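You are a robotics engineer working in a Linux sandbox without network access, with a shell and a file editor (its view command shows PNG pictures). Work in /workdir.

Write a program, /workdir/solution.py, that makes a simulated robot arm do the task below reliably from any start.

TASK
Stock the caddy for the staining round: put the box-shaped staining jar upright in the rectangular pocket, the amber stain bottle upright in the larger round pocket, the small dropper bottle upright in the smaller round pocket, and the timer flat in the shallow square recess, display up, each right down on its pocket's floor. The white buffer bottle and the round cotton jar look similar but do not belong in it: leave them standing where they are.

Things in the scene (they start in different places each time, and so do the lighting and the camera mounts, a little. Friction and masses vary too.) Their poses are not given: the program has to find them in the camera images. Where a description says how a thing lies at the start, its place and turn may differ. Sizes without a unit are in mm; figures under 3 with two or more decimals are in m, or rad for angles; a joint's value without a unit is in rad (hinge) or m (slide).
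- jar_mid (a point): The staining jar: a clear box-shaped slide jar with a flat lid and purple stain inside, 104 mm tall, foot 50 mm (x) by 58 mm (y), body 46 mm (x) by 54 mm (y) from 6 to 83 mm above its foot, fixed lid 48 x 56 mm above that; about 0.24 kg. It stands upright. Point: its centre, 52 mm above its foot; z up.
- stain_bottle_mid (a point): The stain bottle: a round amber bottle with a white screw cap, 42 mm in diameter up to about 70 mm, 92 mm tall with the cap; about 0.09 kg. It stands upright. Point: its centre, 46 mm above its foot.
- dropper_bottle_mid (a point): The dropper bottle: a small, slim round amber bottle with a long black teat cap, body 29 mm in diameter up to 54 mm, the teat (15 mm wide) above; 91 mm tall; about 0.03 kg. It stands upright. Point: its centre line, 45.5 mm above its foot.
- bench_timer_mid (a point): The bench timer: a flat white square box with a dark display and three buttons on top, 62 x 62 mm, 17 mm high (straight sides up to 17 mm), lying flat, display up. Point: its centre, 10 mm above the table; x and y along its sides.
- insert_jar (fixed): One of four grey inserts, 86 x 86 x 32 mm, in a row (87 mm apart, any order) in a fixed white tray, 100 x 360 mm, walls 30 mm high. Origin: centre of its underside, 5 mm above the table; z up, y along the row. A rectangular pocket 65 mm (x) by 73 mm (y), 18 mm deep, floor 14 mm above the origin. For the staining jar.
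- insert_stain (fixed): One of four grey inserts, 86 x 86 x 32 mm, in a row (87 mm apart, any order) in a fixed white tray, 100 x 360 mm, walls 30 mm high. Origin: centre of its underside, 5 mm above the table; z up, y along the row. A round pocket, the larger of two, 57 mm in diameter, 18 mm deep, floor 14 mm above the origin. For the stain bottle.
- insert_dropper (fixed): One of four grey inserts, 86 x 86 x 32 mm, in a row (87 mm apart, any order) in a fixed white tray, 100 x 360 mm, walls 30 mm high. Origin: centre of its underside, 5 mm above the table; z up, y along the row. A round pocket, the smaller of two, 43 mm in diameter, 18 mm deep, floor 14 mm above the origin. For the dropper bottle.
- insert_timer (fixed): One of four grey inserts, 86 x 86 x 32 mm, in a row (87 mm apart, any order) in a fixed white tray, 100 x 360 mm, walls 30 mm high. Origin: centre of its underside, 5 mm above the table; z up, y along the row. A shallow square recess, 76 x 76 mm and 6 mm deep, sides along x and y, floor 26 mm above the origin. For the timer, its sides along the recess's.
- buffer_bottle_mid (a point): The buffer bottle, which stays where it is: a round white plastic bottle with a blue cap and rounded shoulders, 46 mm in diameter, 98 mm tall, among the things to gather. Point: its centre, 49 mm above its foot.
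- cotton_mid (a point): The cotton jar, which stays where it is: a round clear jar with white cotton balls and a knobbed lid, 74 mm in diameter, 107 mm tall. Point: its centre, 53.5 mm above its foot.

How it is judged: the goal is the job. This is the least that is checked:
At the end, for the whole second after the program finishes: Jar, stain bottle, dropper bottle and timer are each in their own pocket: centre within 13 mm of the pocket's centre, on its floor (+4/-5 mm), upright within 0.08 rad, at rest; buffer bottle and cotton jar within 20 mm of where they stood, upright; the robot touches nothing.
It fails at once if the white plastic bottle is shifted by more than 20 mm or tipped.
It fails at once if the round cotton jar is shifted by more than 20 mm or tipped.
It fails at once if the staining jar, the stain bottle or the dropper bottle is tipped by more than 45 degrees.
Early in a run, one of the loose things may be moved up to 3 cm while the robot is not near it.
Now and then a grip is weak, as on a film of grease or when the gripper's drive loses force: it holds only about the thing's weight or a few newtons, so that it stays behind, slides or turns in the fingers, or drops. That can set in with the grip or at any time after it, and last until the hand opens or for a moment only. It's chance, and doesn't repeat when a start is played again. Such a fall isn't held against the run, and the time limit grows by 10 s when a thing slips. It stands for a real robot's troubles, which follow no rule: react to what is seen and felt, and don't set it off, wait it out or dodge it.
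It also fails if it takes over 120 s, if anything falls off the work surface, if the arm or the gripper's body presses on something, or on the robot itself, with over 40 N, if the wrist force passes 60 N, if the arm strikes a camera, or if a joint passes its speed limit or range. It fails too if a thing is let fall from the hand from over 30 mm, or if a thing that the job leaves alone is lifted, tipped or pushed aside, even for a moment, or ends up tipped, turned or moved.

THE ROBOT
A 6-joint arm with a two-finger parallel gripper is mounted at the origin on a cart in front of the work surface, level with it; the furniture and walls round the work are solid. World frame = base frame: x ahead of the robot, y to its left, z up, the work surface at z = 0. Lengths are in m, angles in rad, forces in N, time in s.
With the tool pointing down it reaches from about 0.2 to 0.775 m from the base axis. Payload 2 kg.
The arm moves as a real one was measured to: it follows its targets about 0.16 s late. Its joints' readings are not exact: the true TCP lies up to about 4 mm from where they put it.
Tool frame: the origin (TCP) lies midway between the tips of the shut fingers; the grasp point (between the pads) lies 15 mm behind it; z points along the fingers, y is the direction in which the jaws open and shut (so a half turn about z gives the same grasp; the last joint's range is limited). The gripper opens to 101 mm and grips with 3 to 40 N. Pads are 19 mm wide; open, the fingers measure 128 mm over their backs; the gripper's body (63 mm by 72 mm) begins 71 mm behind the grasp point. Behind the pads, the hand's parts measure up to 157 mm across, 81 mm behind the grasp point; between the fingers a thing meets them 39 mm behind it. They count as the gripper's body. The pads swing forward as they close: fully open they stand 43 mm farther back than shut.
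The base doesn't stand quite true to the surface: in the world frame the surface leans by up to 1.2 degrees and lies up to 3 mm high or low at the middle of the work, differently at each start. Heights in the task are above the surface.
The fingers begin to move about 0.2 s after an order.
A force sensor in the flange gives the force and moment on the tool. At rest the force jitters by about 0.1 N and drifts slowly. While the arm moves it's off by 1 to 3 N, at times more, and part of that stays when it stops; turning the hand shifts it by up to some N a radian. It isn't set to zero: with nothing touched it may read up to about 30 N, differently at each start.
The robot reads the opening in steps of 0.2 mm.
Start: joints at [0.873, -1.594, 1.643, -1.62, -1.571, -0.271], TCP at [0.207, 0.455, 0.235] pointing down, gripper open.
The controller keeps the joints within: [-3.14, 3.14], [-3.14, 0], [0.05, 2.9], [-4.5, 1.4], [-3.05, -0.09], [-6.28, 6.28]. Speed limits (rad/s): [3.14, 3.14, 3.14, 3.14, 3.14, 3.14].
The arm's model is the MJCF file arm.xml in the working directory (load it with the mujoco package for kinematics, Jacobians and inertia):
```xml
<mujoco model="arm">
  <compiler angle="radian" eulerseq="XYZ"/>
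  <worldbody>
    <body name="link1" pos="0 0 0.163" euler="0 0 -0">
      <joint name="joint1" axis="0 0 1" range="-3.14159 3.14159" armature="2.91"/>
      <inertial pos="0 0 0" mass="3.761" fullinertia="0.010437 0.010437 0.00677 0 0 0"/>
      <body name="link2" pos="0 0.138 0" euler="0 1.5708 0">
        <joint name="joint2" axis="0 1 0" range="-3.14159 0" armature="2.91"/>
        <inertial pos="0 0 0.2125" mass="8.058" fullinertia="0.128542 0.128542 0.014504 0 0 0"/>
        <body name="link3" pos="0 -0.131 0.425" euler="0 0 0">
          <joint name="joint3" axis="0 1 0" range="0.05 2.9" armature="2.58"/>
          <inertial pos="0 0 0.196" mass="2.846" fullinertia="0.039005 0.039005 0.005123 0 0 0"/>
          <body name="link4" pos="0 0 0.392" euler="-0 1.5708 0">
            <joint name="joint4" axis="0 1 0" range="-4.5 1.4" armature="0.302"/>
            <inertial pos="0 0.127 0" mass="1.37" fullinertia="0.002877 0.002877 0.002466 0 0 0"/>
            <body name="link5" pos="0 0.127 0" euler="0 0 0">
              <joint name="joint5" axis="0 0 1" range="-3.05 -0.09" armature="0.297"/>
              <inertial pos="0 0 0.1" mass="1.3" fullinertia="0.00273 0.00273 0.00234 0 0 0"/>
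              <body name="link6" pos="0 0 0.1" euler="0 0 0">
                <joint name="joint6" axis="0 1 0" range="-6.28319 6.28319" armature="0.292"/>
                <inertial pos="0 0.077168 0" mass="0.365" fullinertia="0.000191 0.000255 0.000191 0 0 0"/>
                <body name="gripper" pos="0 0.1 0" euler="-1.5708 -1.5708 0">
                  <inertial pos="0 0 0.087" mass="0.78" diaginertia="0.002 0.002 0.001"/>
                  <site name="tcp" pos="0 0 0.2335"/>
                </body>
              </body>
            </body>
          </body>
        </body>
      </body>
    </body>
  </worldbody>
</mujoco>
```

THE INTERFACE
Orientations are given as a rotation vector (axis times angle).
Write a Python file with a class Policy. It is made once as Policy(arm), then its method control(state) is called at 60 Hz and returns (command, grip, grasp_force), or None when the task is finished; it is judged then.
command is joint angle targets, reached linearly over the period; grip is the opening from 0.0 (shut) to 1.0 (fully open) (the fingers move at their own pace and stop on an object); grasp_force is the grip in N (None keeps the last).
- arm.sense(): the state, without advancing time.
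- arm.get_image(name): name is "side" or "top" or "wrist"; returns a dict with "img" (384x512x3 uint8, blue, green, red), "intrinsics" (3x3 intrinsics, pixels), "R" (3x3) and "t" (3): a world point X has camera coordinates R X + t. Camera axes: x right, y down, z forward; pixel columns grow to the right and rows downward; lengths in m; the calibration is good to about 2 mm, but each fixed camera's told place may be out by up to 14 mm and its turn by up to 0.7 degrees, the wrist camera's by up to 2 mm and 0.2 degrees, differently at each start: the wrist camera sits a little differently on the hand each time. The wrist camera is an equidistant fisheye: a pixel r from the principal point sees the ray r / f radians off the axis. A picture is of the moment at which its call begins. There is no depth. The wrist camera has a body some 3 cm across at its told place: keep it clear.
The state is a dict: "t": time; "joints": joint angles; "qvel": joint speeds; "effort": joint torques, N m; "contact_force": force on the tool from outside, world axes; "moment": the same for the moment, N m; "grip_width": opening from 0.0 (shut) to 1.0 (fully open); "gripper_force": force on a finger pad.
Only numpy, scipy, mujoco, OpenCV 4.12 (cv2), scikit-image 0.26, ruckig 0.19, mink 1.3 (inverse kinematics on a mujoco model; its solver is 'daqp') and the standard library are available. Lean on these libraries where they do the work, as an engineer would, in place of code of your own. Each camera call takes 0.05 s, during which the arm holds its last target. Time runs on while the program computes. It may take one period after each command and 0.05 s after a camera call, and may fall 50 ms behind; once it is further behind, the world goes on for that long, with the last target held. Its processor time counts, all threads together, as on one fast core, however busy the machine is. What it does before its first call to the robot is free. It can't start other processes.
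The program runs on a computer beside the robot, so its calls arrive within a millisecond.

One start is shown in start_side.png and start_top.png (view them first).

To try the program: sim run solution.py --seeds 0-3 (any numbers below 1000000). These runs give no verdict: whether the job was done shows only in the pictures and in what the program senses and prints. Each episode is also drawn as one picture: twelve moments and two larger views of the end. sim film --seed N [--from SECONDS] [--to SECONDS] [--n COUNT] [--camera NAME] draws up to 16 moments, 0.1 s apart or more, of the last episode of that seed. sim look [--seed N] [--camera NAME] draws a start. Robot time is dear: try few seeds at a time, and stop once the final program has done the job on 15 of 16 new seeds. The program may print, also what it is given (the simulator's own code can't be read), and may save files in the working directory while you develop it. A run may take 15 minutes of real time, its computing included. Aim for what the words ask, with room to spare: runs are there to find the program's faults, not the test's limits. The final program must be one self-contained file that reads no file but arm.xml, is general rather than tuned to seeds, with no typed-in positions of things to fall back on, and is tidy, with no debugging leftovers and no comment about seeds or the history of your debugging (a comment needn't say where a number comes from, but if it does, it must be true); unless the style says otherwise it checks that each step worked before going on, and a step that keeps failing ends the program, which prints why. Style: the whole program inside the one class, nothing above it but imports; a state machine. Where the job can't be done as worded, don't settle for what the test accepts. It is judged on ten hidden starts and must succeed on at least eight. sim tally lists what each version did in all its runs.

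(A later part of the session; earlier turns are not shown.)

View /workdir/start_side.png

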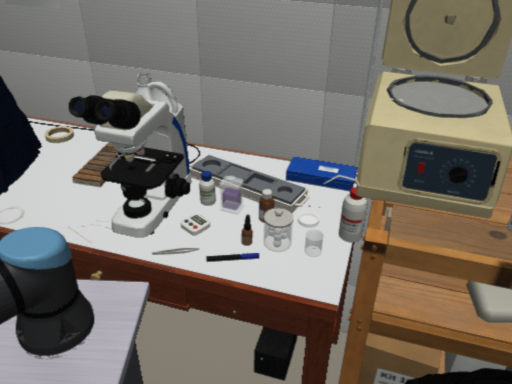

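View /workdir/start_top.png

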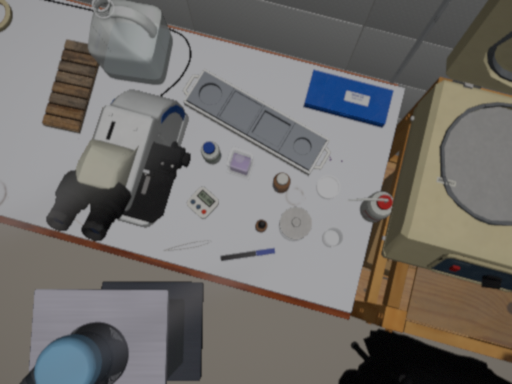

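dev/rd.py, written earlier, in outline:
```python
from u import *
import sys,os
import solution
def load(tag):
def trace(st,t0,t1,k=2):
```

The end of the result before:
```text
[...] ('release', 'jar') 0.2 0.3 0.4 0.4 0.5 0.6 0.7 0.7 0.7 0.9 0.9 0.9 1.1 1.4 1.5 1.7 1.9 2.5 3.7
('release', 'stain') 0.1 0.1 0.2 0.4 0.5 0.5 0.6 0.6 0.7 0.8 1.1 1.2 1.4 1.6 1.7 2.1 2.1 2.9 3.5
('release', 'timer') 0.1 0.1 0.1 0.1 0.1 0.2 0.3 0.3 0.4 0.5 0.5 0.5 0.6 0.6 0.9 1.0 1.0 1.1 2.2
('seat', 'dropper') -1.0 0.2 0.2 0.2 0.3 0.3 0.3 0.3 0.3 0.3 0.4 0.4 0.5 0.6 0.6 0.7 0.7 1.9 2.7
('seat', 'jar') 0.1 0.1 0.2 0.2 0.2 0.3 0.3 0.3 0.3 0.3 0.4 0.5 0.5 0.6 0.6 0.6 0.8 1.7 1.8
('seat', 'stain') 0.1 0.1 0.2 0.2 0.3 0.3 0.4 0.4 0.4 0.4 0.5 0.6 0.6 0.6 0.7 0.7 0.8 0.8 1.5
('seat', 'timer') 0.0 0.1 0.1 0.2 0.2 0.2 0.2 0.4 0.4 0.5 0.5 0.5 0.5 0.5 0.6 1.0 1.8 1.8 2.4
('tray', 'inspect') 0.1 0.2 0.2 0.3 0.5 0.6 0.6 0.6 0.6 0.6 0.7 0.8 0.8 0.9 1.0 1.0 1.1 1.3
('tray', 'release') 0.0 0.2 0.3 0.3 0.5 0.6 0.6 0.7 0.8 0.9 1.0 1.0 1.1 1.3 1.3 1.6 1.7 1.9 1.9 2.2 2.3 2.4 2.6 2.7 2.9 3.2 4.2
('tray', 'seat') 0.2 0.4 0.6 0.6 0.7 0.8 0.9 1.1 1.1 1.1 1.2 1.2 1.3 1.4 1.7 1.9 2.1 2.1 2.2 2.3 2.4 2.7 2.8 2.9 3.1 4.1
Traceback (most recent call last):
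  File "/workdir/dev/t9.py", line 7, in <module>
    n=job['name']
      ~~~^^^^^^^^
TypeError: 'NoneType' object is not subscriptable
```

```bash
cd /workdir; cat > dev/inj.py <<'E'

_Logged = Policy
class Policy(_Logged):
    def __init__(s, arm):
        super().__init__(arm); g=np.random.default_rng()
        s.faults={n:[g.uniform(0,1.0),g.choice([3,5,7,25,25])] for n in g.permutation(list(s.POCKETS))[:2]}; s.left=0
    def control(s, st):
        r=super().control(st)
        if r is None: return r
        if s.state=='carry' and s.job.name in s.faults and s.job.route:
            f=s.faults[s.job.name]; a,b=s.job.pick[:2],s.job.route[-1][:2]
            if np.linalg.norm(s.hand[:2]-b)<=(1.01-f[0])*np.linalg.norm(a-b):
                s.left=f[1]; s.w=st['grip_width']+.04; print('        INJECT %.2f'%st['t'],s.job.name,f); del s.faults[s.job.name]
        if s.left>0: s.left-=1; return r[0],s.w,r[2]
        return r
E
cat > dev/goi.sh <<'E'
cd /workdir; cat solution.py dev/wrap.py dev/inj.py > dev/injected.py; sim run dev/injected.py --seeds $1
E
bash dev/goi.sh 20-23
```

```text
seed 20: ran (103.5 s, 4.38 s of it while the program computed)
  peaks (forces smoothed over 0.04 s; joint_speed as a share of its limit): {'wrist_N': 26.94, 'joint_speed': 0.61}
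  printed:
    tag c91e
       8.4 s  plan: timer next, with 9 mm of room
       9.8 s  approach: moved: stain
       9.9 s  plan: timer next, with 9 mm of room
            INJECT 14.23 timer [0.5859848517536475, np.int64(7)]
            pad force sag at 14.45 carry
      14.6 s  carry: timer: lost grip
      15.2 s  regain: the timer has fallen
      16.1 s  release: the timer is not in its pocket []
      16.2 s  plan: timer next, with 12 mm of room
      24.4 s  release: the timer is in its pocket, 0.1 mm off centre [contact 0.5]
      24.4 s  plan: dropper next, with 12 mm of room
            pad force sag at 27.84 lift
      27.9 s  lift: dropper: weak grip
      29.9 s  release: the dropper is not in its pocket [contact 0.5]
      30.0 s  plan: dropper next, with 12 mm of room
      39.5 s  release: the dropper is in its pocket, 0.4 mm off centre [contact -1.0]
      39.6 s  plan: stain next, with 11 mm of room
      50.3 s  release: the stain is in its pocket, 0.8 mm off centre [contact 0.7]
      50.3 s  plan: jar next, with 12 mm of room
            INJECT 55.62 jar [0.6278709275708879, np.int64(25)]
            pad force sag at 55.84 carry
      56.3 s  carry: jar: lost grip
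            held: unseen regain
            pad force sag at 56.79 carry
            held: unseen seat
      58.7 s  seat: jar: contact 45 mm above the floor
            held: unseen regain
            pad force sag at 59.15 carry
            held: unseen seat
      60.2 s  seat: jar: contact 46 mm above the floor
            held: unseen regain
            pad force sag at 60.62 carry
            held: unseen seat
      61.6 s  seat: jar: contact 46 mm above the floor
            held: unseen regain
      63.4 s  release: the jar is in its pocket, 5.5 mm off centre [contact 46.8]
      65.1 s  inspect: the jar is not in its pocket
      65.2 s  plan: jar next, with 12 mm of room
      68.8 s  grasp: the fingers stopped at 31 mm
      70.1 s  release: the jar is not in its pocket [contact 46.8]
      70.2 s  plan: jar next, with 12 mm of room
      72.4 s  grasp: the fingers stopped at 31 mm
      73.7 s  release: the jar is in its pocket, 6.2 mm off centre [contact 46.8]
      75.4 s  inspect: the jar is not in its pocket
      75.5 s  plan: jar next, with 12 mm of room
      79.0 s  grasp: the fingers stopped at 41 mm
      80.3 s  release: the jar is not in its pocket [contact 46.8]
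      80.4 s  plan: jar next, with 12 mm of room
      82.4 s  grasp: the fingers stopped at 41 mm
      83.7 s  release: the jar is not in its pocket [contact 46.8]
      83.8 s  plan: jar next, with 12 mm of room
      85.9 s  grasp: the fingers stopped at 32 mm
      87.2 s  release: the jar is in its pocket, 6.2 mm off centre [contact 46.8]
      88.9 s  inspect: the jar is not in its pocket
      89.0 s  plan: jar next, with 12 mm of room
      92.5 s  grasp: the fingers stopped at 41 mm
      93.8 s  release: the jar is in its pocket, 5.8 mm off centre [contact 46.8]
      95.5 s  inspect: the jar is not in its pocket
      95.6 s  plan: jar next, with 12 mm of room
      99.1 s  grasp: the fingers stopped at 41 mm
     100.4 s  release: the jar is in its pocket, 5.6 mm off centre [contact 46.8]
     102.1 s  inspect: the jar is not in its pocket
     102.2 s  plan: giving up, the jar is not in its pocket after 8 tries
seed 21: ran (46.07 s, 5.6 s of it while the program computed)
  peaks (forces smoothed over 0.04 s; joint_speed as a share of its limit): {'wrist_N': 29.5, 'joint_speed': 0.57}
  printed:
    tag 0139
       8.3 s  plan: stain next, with 12 mm of room
       9.6 s  approach: moved: timer
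       9.7 s  plan: stain next, with 12 mm of room
            INJECT 14.44 stain [0.3378258499963015, np.int64(25)]
            pad force sag at 14.66 carry
      15.1 s  carry: stain: lost grip
            held: unseen regain
            held: unseen seat
      18.1 s  seat: stain: contact 40 mm above the floor
            held: unseen regain
            held: unseen seat
      20.2 s  seat: stain: contact 40 mm above the floor
            held: unseen regain
            held: unseen seat
      22.3 s  seat: stain: contact 40 mm above the floor
            held: unseen regain
      24.6 s  release: the stain is in its pocket, 4.3 mm off centre [contact 40.8]
      24.6 s  plan: dropper next, with 12 mm of room
      34.7 s  release: the dropper is in its pocket, 0.5 mm off centre [contact 1.2]
      34.8 s  plan: jar next, with 12 mm of room
      44.7 s  release: the jar is in its pocket, 1.2 mm off centre [contact 1.1]
      44.8 s  plan: giving up, no clear way to move: timer
seed 22: ran (76.03 s, 6.82 s of it while the program computed)
  peaks (forces smoothed over 0.04 s; joint_speed as a share of its limit): {'wrist_N': 44.69, 'joint_speed': 0.67}
  printed:
    tag 93fe
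       8.1 s  plan: timer next, with 12 mm of room
      17.7 s  release: the timer is in its pocket, 0.2 mm off centre [contact 1.2]
      17.8 s  plan: jar next, with 12 mm of room
      19.2 s  approach: moved: jar
      19.3 s  plan: jar next, with 12 mm of room
            INJECT 23.41 jar [0.6410625730131879, np.int64(5)]
            pad force sag at 23.62 carry
      23.8 s  carry: jar: lost grip
      24.3 s  regain: the jar has fallen
      30.2 s  search: the jar is not in its pocket [contact 1.2]
      30.7 s  plan: jar next, with 12 mm of room
      34.6 s  grasp: the fingers stopped at 27 mm
      41.2 s  search: the jar is not in its pocket [contact 1.2]
      41.8 s  plan: jar next, with 2 mm of room
      50.8 s  search: the jar is not in its pocket [contact 1.2]
      51.4 s  plan: dropper next, with 12 mm of room
      61.9 s  release: the dropper is in its pocket, 1.0 mm off centre [contact 0.2]
      62.0 s  plan: stain next, with 12 mm of room
            INJECT 67.72 stain [0.3692646911215587, np.int64(25)]
            pad force sag at 67.94 carry
      68.4 s  carry: stain: lost grip
      68.9 s  regain: the stain has fallen
      73.5 s  search: the stain is not in its pocket [contact 0.2]
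      74.7 s  plan: giving up, no clear way to move: jar, stain
seed 23: ran (63.91 s, 3.67 s of it while the program computed)
  peaks (forces smoothed over 0.04 s; joint_speed as a share of its limit): {'wrist_N': 44.01, 'joint_speed': 0.62}
  printed:
    tag efa0
       7.9 s  plan: timer next, with 11 mm of room
       9.7 s  approach: moved: timer
       9.8 s  plan: timer next, with 11 mm of room
      22.6 s  release: the timer is in its pocket, 0.5 mm off centre [contact 0.9]
      22.6 s  plan: stain next, with 10 mm of room
      32.2 s  release: the stain is in its pocket, 1.8 mm off centre [contact -0.0]
      32.2 s  plan: dropper next, with 12 mm of room
            INJECT 37.74 dropper [0.2938789293891245, np.int64(5)]
            pad force sag at 37.96 carry
      38.1 s  carry: dropper: lost grip
      38.5 s  regain: the dropper has fallen
      43.7 s  search: the dropper is not in its pocket [contact -0.0]
      44.2 s  plan: jar next, with 12 mm of room
            INJECT 49.92 jar [0.8469116780149735, np.int64(3)]
            pad force sag at 50.14 carry
      50.2 s  carry: jar: lost grip
            held regain [ 3.1  0.1 27. ] [ 0.001 -0.001  0.001]
            pad force sag at 51.44 carry
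      51.7 s  carry: jar: lost grip
            held regain [ 1.3 -0.1  6.4] [ 0.    -0.001 -0.001]
            pad force sag at 53.16 carry
      53.2 s  carry: jar: contact
            pad force sag at 54.38 carry
      54.7 s  carry: jar: lost grip
            held regain [ 1.5 -0.4  6.8] [-0.002 -0.002 -0.001]
      62.1 s  search: the jar is not in its pocket [contact 19.0]
      62.6 s  plan: giving up, no clear way to move: dropper, jar
seed 20 drawn, picture: /workdir/pics/film_45_20.png
seed 21 drawn, picture: /workdir/pics/film_45_21.png
seed 22 drawn, picture: /workdir/pics/film_45_22.png
seed 23 drawn, picture: /workdir/pics/film_45_23.png
4 run
```

```bash
cd /workdir/dev; python -c "
from rd import *
st,p=load('c91e'); a=[x for x in p if 56<x[0]<71 and x[1] in('regain','seat','release','approach')]
st2,p2=load('0139'); b=[x for x in p2 if 15<x[0]<25]
montage(a[:2]+a[-4:]+b[:2],lambda t,s:True,'m',k=1)
st3,p3=load('93fe'); c=[x for x in p3 if x[1]=='search']
st4,p4=load('efa0'); d=[x for x in p4 if x[0]>38]
montage(c[1:3]+c[4:6]+c[7:9]+c[-2:]+d[:4]+[x for x in d if x[1]=='regain']+d[-4:],lambda t,s:True,'m2',k=1)
trace(st,55.7,56.9,3); print(); trace(st2,14.5,15.7,3);print(); trace(st4,50.05,52,3)
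"
```

View /workdir/pics/m.png

View /workdir/pics/m2.png

```text
55.71 carry    [ 465.1 -346.9  126.4] cmd z 126.3 [  7.8 -14.1  -1.5] [-0.16 -0.06  0.09] w 46.8 gf 34.5
55.76 carry    [ 476.1 -346.2  126.4] cmd z 126.3 [  8.  -13.9  -1.3] [-0.17 -0.08  0.09] w 46.8 gf 34.5
55.81 carry    [ 487.1 -345.6  126.4] cmd z 126.3 [  8.3 -13.5  -1.9] [-0.16 -0.07  0.09] w 46.8 gf 34.5
55.86 carry    [ 498.1 -345.   126.4] cmd z 126.3 [  8.8 -14.    0.2] [-0.15 -0.06  0.08] w 49.9 gf 0.0
55.91 carry    [ 509.2 -344.4  126.5] cmd z 126.3 [  7.7 -14.4   0.4] [-0.15 -0.07  0.07] w 50.9 gf 0.0
55.96 carry    [ 520.1 -343.7  126.5] cmd z 126.3 [  8.1 -12.5  -0.7] [-0.    0.07  0.08] w 50.9 gf 0.0
56.01 carry    [ 531.2 -343.1  126.6] cmd z 126.3 [  8.4 -13.5   0.2] [-0.14 -0.05  0.07] w 50.9 gf 0.0
56.06 carry    [ 542.1 -342.5  126.6] cmd z 126.3 [  6.5 -13.6   2.1] [0.04 0.49 0.07] w 50.9 gf 1.1
56.11 carry    [ 552.7 -341.8  126.6] cmd z 126.3 [  8.8 -14.5   1.4] [-0.15 -0.14  0.08] w 50.9 gf 0.0
56.16 carry    [ 562.2 -341.2  126.6] cmd z 126.3 [  9.  -13.7   1.5] [-0.15 -0.18  0.07] w 50.9 gf 0.0
56.21 carry    [ 570.1 -340.6  126.5] cmd z 126.3 [  8.1 -13.    3.6] [0.06 0.09 0.05] w 50.9 gf 1.2
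56.26 carry    [ 576.1 -340.2  126.5] cmd z 126.3 [  7.3 -12.8   3. ] [ 0.11 -0.01  0.05] w 49.7 gf 1.0
56.31 carry    [ 580.2 -339.9  126.6] cmd z 126.3 [  9.2 -10.6  10. ] [ 0.74 -0.36  0.04] w 44.6 gf 15.0
56.36 regain   [ 582.9 -339.6  127.2] cmd z 126.9 [  8.6 -10.1  10.6] [ 0.93 -0.26  0.05] w 41.3 gf 22.3
56.41 regain   [ 583.5 -339.5  127.3] cmd z 126.9 [ 8.1 -9.8  9.8] [ 0.99 -0.16  0.06] w 40.7 gf 22.2
56.46 regain   [ 583.  -339.6  127.4] cmd z 126.9 [  7.9 -10.9   9.9] [ 0.77 -0.31  0.07] w 40.3 gf 22.1
56.51 regain   [ 582.6 -339.7  127.7] cmd z 126.9 [  8.4 -10.5  11.1] [ 0.81 -0.4   0.07] w 40.1 gf 22.1
56.56 regain   [ 582.3 -339.7  127.8] cmd z 126.9 [  9.2 -11.5   9.5] [ 0.54 -0.56  0.07] w 39.9 gf 22.0
56.61 regain   [ 582.2 -339.8  127.9] cmd z 126.9 [  9.2 -11.    9.9] [ 0.58 -0.6   0.07] w 39.7 gf 22.0
56.66 regain   [ 582.1 -339.8  128. ] cmd z 126.9 [  9.6 -11.4  10.1] [ 0.51 -0.66  0.07] w 39.7 gf 22.0
56.71 regain   [ 582.1 -339.8  128. ] cmd z 126.9 [  9.4 -11.1   9.7] [ 0.48 -0.69  0.07] w 39.7 gf 22.0
56.76 regain   [ 582.  -339.8  128. ] cmd z 126.9 [  9.6 -11.3   9.9] [ 0.47 -0.7   0.07] w 39.7 gf 22.0

14.51 carry    [ 488.2 -371.6   97.4] cmd z 97.3 [-5.5  2.  -0.5] [-0.06 -0.09  0.16] w 39.9 gf 23.6
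14.56 carry    [ 499.1 -369.7   97.4] cmd z 97.3 [-5.9  1.4 -0.3] [-0.04 -0.11  0.15] w 39.9 gf 23.6
14.61 carry    [ 510.  -367.8   97.4] cmd z 97.3 [-5.5  1.6 -1.7] [-0.05 -0.13  0.15] w 39.9 gf 23.6
14.66 carry    [ 520.5 -366.    97.4] cmd z 97.3 [-5.7  1.7 -1.2] [-0.05 -0.21  0.17] w 41.3 gf 0.3
14.71 carry    [ 530.1 -364.3   97.4] cmd z 97.3 [-5.4  0.8 -0.4] [-0.03 -0.22  0.15] w 43.7 gf 0.0
14.76 carry    [ 538.  -362.8   97.4] cmd z 97.3 [-5.5  0.4 -0.9] [-0.02 -0.25  0.15] w 43.9 gf 0.0
14.81 carry    [ 543.9 -361.7   97.3] cmd z 97.3 [-5.9  0.9 -0.3] [-0.02 -0.26  0.17] w 43.9 gf 0.0
14.86 carry    [ 547.8 -360.9   97.3] cmd z 97.3 [-5.9  2.3  0.4] [ 0.12 -0.19  0.18] w 43.9 gf 0.2
14.91 carry    [ 550.2 -360.4   97.2] cmd z 97.3 [-6.1  1.2 -0. ] [-0.05 -0.15  0.17] w 43.9 gf 0.1
14.96 carry    [ 551.5 -360.2   97.2] cmd z 97.3 [-6.   1.1 -0.2] [-0.03 -0.11  0.18] w 43.9 gf 0.1
15.01 carry    [ 552.2 -360.    97.2] cmd z 97.3 [-5.9  1.3 -0.3] [-0.03 -0.09  0.16] w 43.9 gf 0.1
15.06 carry    [ 552.7 -359.8   97.2] cmd z 97.3 [-6.3  0.7  0.2] [-0.06 -0.02  0.16] w 43.9 gf 0.1
15.11 carry    [ 553.6 -359.1   97.3] cmd z 97.3 [-6.4  0.8 -0.2] [-0.14 -0.02  0.17] w 38.8 gf 0.0
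15.16 regain   [ 555.7 -357.3   97.4] cmd z 97.3 [-9.   0.6  4.1] [-0.16  0.71  0.15] w 33.7 gf 20.8
15.21 regain   [ 557.1 -356.1   97.6] cmd z 97.3 [-5.3  1.5  1.3] [-0.11 -0.18  0.16] w 33.7 gf 19.4
15.26 regain   [ 556.5 -356.8   97.6] cmd z 97.3 [-4.3  0.9  2.2] [-0.17 -0.47  0.17] w 33.7 gf 19.5
15.31 regain   [ 555.7 -357.6   97.6] cmd z 97.3 [-4.6  1.1  2.5] [-0.15 -0.49  0.17] w 33.5 gf 19.7
15.36 regain   [ 555.1 -358.2   97.7] cmd z 97.3 [-4.4  1.1  2.3] [-0.15 -0.53  0.18] w 33.5 gf 19.7
15.41 regain   [ 554.8 -358.5   97.7] cmd z 97.3 [-4.5  0.8  2.5] [-0.14 -0.56  0.16] w 33.5 gf 19.7
15.46 regain   [ 554.7 -358.6   97.7] cmd z 97.3 [-4.1  0.9  2.6] [-0.14 -0.58  0.17] w 33.5 gf 19.7
15.51 regain   [ 554.6 -358.7   97.7] cmd z 97.3 [-4.2  1.   2.9] [-0.12 -0.57  0.18] w 33.5 gf 19.7
15.56 regain   [ 554.5 -358.8   97.7] cmd z 97.3 [-4.2  1.   2.8] [-0.13 -0.61  0.17] w 33.5 gf 19.7

50.06 carry    [ 556.9 -336.9  126.5] cmd z 126.5 [-15.5   7.9  -4. ] [ 0.05  0.13 -0.62] w 54.6 gf 36.4
50.11 carry    [ 567.7 -337.2  126.5] cmd z 126.5 [-14.4   7.8  -4. ] [ 0.06  0.08 -0.6 ] w 54.6 gf 36.4
50.16 carry    [ 578.  -337.4  126.5] cmd z 126.5 [-14.    8.3  -0.6] [ 0.08 -0.01 -0.59] w 57.4 gf 0.0
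50.21 carry    [ 587.1 -337.7  126.6] cmd z 126.5 [-13.9   8.9  -1.4] [ 0.24 -0.2  -0.57] w 55.6 gf 0.5
50.26 regain   [ 594.5 -337.9  126.7] cmd z 126.5 [-16.5   9.7  16.7] [-0.41  0.8  -0.54] w 50.1 gf 17.9
50.31 regain   [ 599.1 -338.5  128.3] cmd z 126.5 [-12.5   9.6  16.8] [-0.34 -0.09 -0.65] w 47.4 gf 26.1
50.36 regain   [ 598.  -338.4  128.3] cmd z 126.5 [-13.5   8.7  15.5] [ 0.02 -0.39 -0.66] w 47.4 gf 28.7
50.41 regain   [ 596.4 -338.2  128.4] cmd z 126.5 [-9.2  9.  25.9] [ 0.47 -2.35 -0.54] w 47.2 gf 29.9
50.46 regain   [ 595.4 -338.5  129.2] cmd z 126.5 [-15.6   6.   17.6] [-1.13  0.21 -0.64] w 47.0 gf 11.4
50.51 regain   [ 594.2 -338.8  129.1] cmd z 126.5 [-14.9   7.6  14.9] [-0.61 -0.01 -0.61] w 47.4 gf 10.0
50.56 regain   [ 593.5 -338.7  128.7] cmd z 126.5 [-14.6   6.7  13.3] [-0.74  0.08 -0.62] w 48.0 gf 9.0
50.61 regain   [ 593.2 -338.7  128.6] cmd z 126.5 [-14.5   7.   13. ] [-0.75  0.07 -0.61] w 48.2 gf 8.9
50.66 regain   [ 593.  -338.7  128.5] cmd z 126.5 [-14.1   6.8  13.2] [-0.74  0.07 -0.62] w 48.4 gf 8.9
50.71 regain   [ 592.9 -338.7  128.5] cmd z 126.5 [-14.6   6.6  13.1] [-0.73  0.07 -0.62] w 48.4 gf 8.9
50.76 regain   [ 592.9 -338.7  128.5] cmd z 126.5 [-14.4   7.   12.9] [-0.72  0.06 -0.62] w 48.4 gf 8.9
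50.81 regain   [ 592.9 -338.7  128.5] cmd z 126.5 [-14.4   7.2  13. ] [-0.73  0.07 -0.61] w 48.4 gf 8.9
50.86 regain   [ 592.9 -338.7  128.4] cmd z 126.5 [-14.5   6.9  13. ] [-0.73  0.06 -0.62] w 48.4 gf 8.9
50.91 regain   [ 592.9 -338.7  128.5] cmd z 126.5 [-14.6   6.9  12.8] [-0.73  0.06 -0.62] w 48.4 gf 8.9
50.96 regain   [ 592.9 -338.7  128.4] cmd z 126.5 [-14.6   7.   13.3] [-0.73  0.07 -0.62] w 48.4 gf 8.9
51.01 regain   [ 592.9 -338.7  128.4] cmd z 126.5 [-14.4   6.9  13. ] [-0.73  0.07 -0.62] w 48.4 gf 8.9
51.06 regain   [ 592.9 -338.7  128.4] cmd z 126.5 [-14.4   6.8  12.9] [-0.73  0.07 -0.62] w 48.4 gf 8.9
51.11 regain   [ 592.9 -338.7  128.4] cmd z 126.5 [-14.3   6.8  13.1] [-0.73  0.07 -0.62] w 48.4 gf 8.9
51.16 regain   [ 592.9 -338.7  128.5] cmd z 126.5 [-14.5   7.1  13.1] [-0.73  0.07 -0.61] w 48.4 gf 8.9
51.21 regain   [ 592.9 -338.7  128.4] cmd z 126.5 [-14.3   6.8  12.8] [-0.73  0.07 -0.61] w 48.4 gf 8.9
51.26 regain   [ 592.9 -338.7  128.4] cmd z 126.5 [-14.5   6.9  13.1] [-0.73  0.07 -0.62] w 48.4 gf 8.9
51.31 regain   [ 592.9 -338.7  128.4] cmd z 126.5 [-14.4   7.   13. ] [-0.73  0.07 -0.62] w 48.4 gf 8.9
51.36 regain   [ 592.9 -338.7  128.4] cmd z 126.5 [-14.4   7.   13.1] [-0.73  0.06 -0.62] w 48.4 gf 8.9
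51.41 regain   [ 592.9 -338.7  128.4] cmd z 126.5 [-14.4   6.9  13.2] [-0.73  0.07 -0.62] w 48.4 gf 8.9
51.51 carry    [ 592.9 -338.7  128.4] cmd z 126.6 [-14.8   6.9  13.3] [-0.73  0.06 -0.62] w 48.4 gf 8.9
51.56 carry    [ 592.9 -338.7  128.4] cmd z 127.5 [-14.3   6.7  13.2] [-0.73  0.06 -0.62] w 48.4 gf 8.8
51.61 carry    [ 592.9 -338.7  128.5] cmd z 130.3 [-14.2   6.7  12.3] [-0.77  0.05 -0.62] w 48.4 gf 8.4
51.66 carry    [ 592.7 -338.6  128.7] cmd z 135.3 [-14.2   6.6   7.8] [-0.75  0.1  -0.61] w 48.4 gf 6.1
51.71 carry    [ 592.6 -338.5  130. ] cmd z 141.3 [-14.3   6.8  10.2] [-0.66  0.07 -0.61] w 46.4 gf 8.1
51.76 regain   [ 592.6 -338.4  132.9] cmd z 130.8 [-14.2   6.9  11.2] [-0.55  0.05 -0.61] w 41.9 gf 8.2
51.81 regain   [ 592.9 -338.6  134.8] cmd z 130.8 [-14.5   9.4  13. ] [ 0.23 -0.11 -0.54] w 37.4 gf 22.4
51.86 regain   [ 593.3 -338.8  134.6] cmd z 130.8 [-15.1  10.7  19.6] [ 0.56 -0.16 -0.51] w 37.4 gf 26.3
51.91 regain   [ 593.7 -338.9  134.5] cmd z 130.8 [-15.5  12.2  24. ] [ 0.92 -0.18 -0.48] w 37.4 gf 28.5
51.96 regain   [ 593.9 -339.   134.4] cmd z 130.8 [-15.2  12.8  26.2] [ 1.1  -0.18 -0.47] w 37.4 gf 29.4
```

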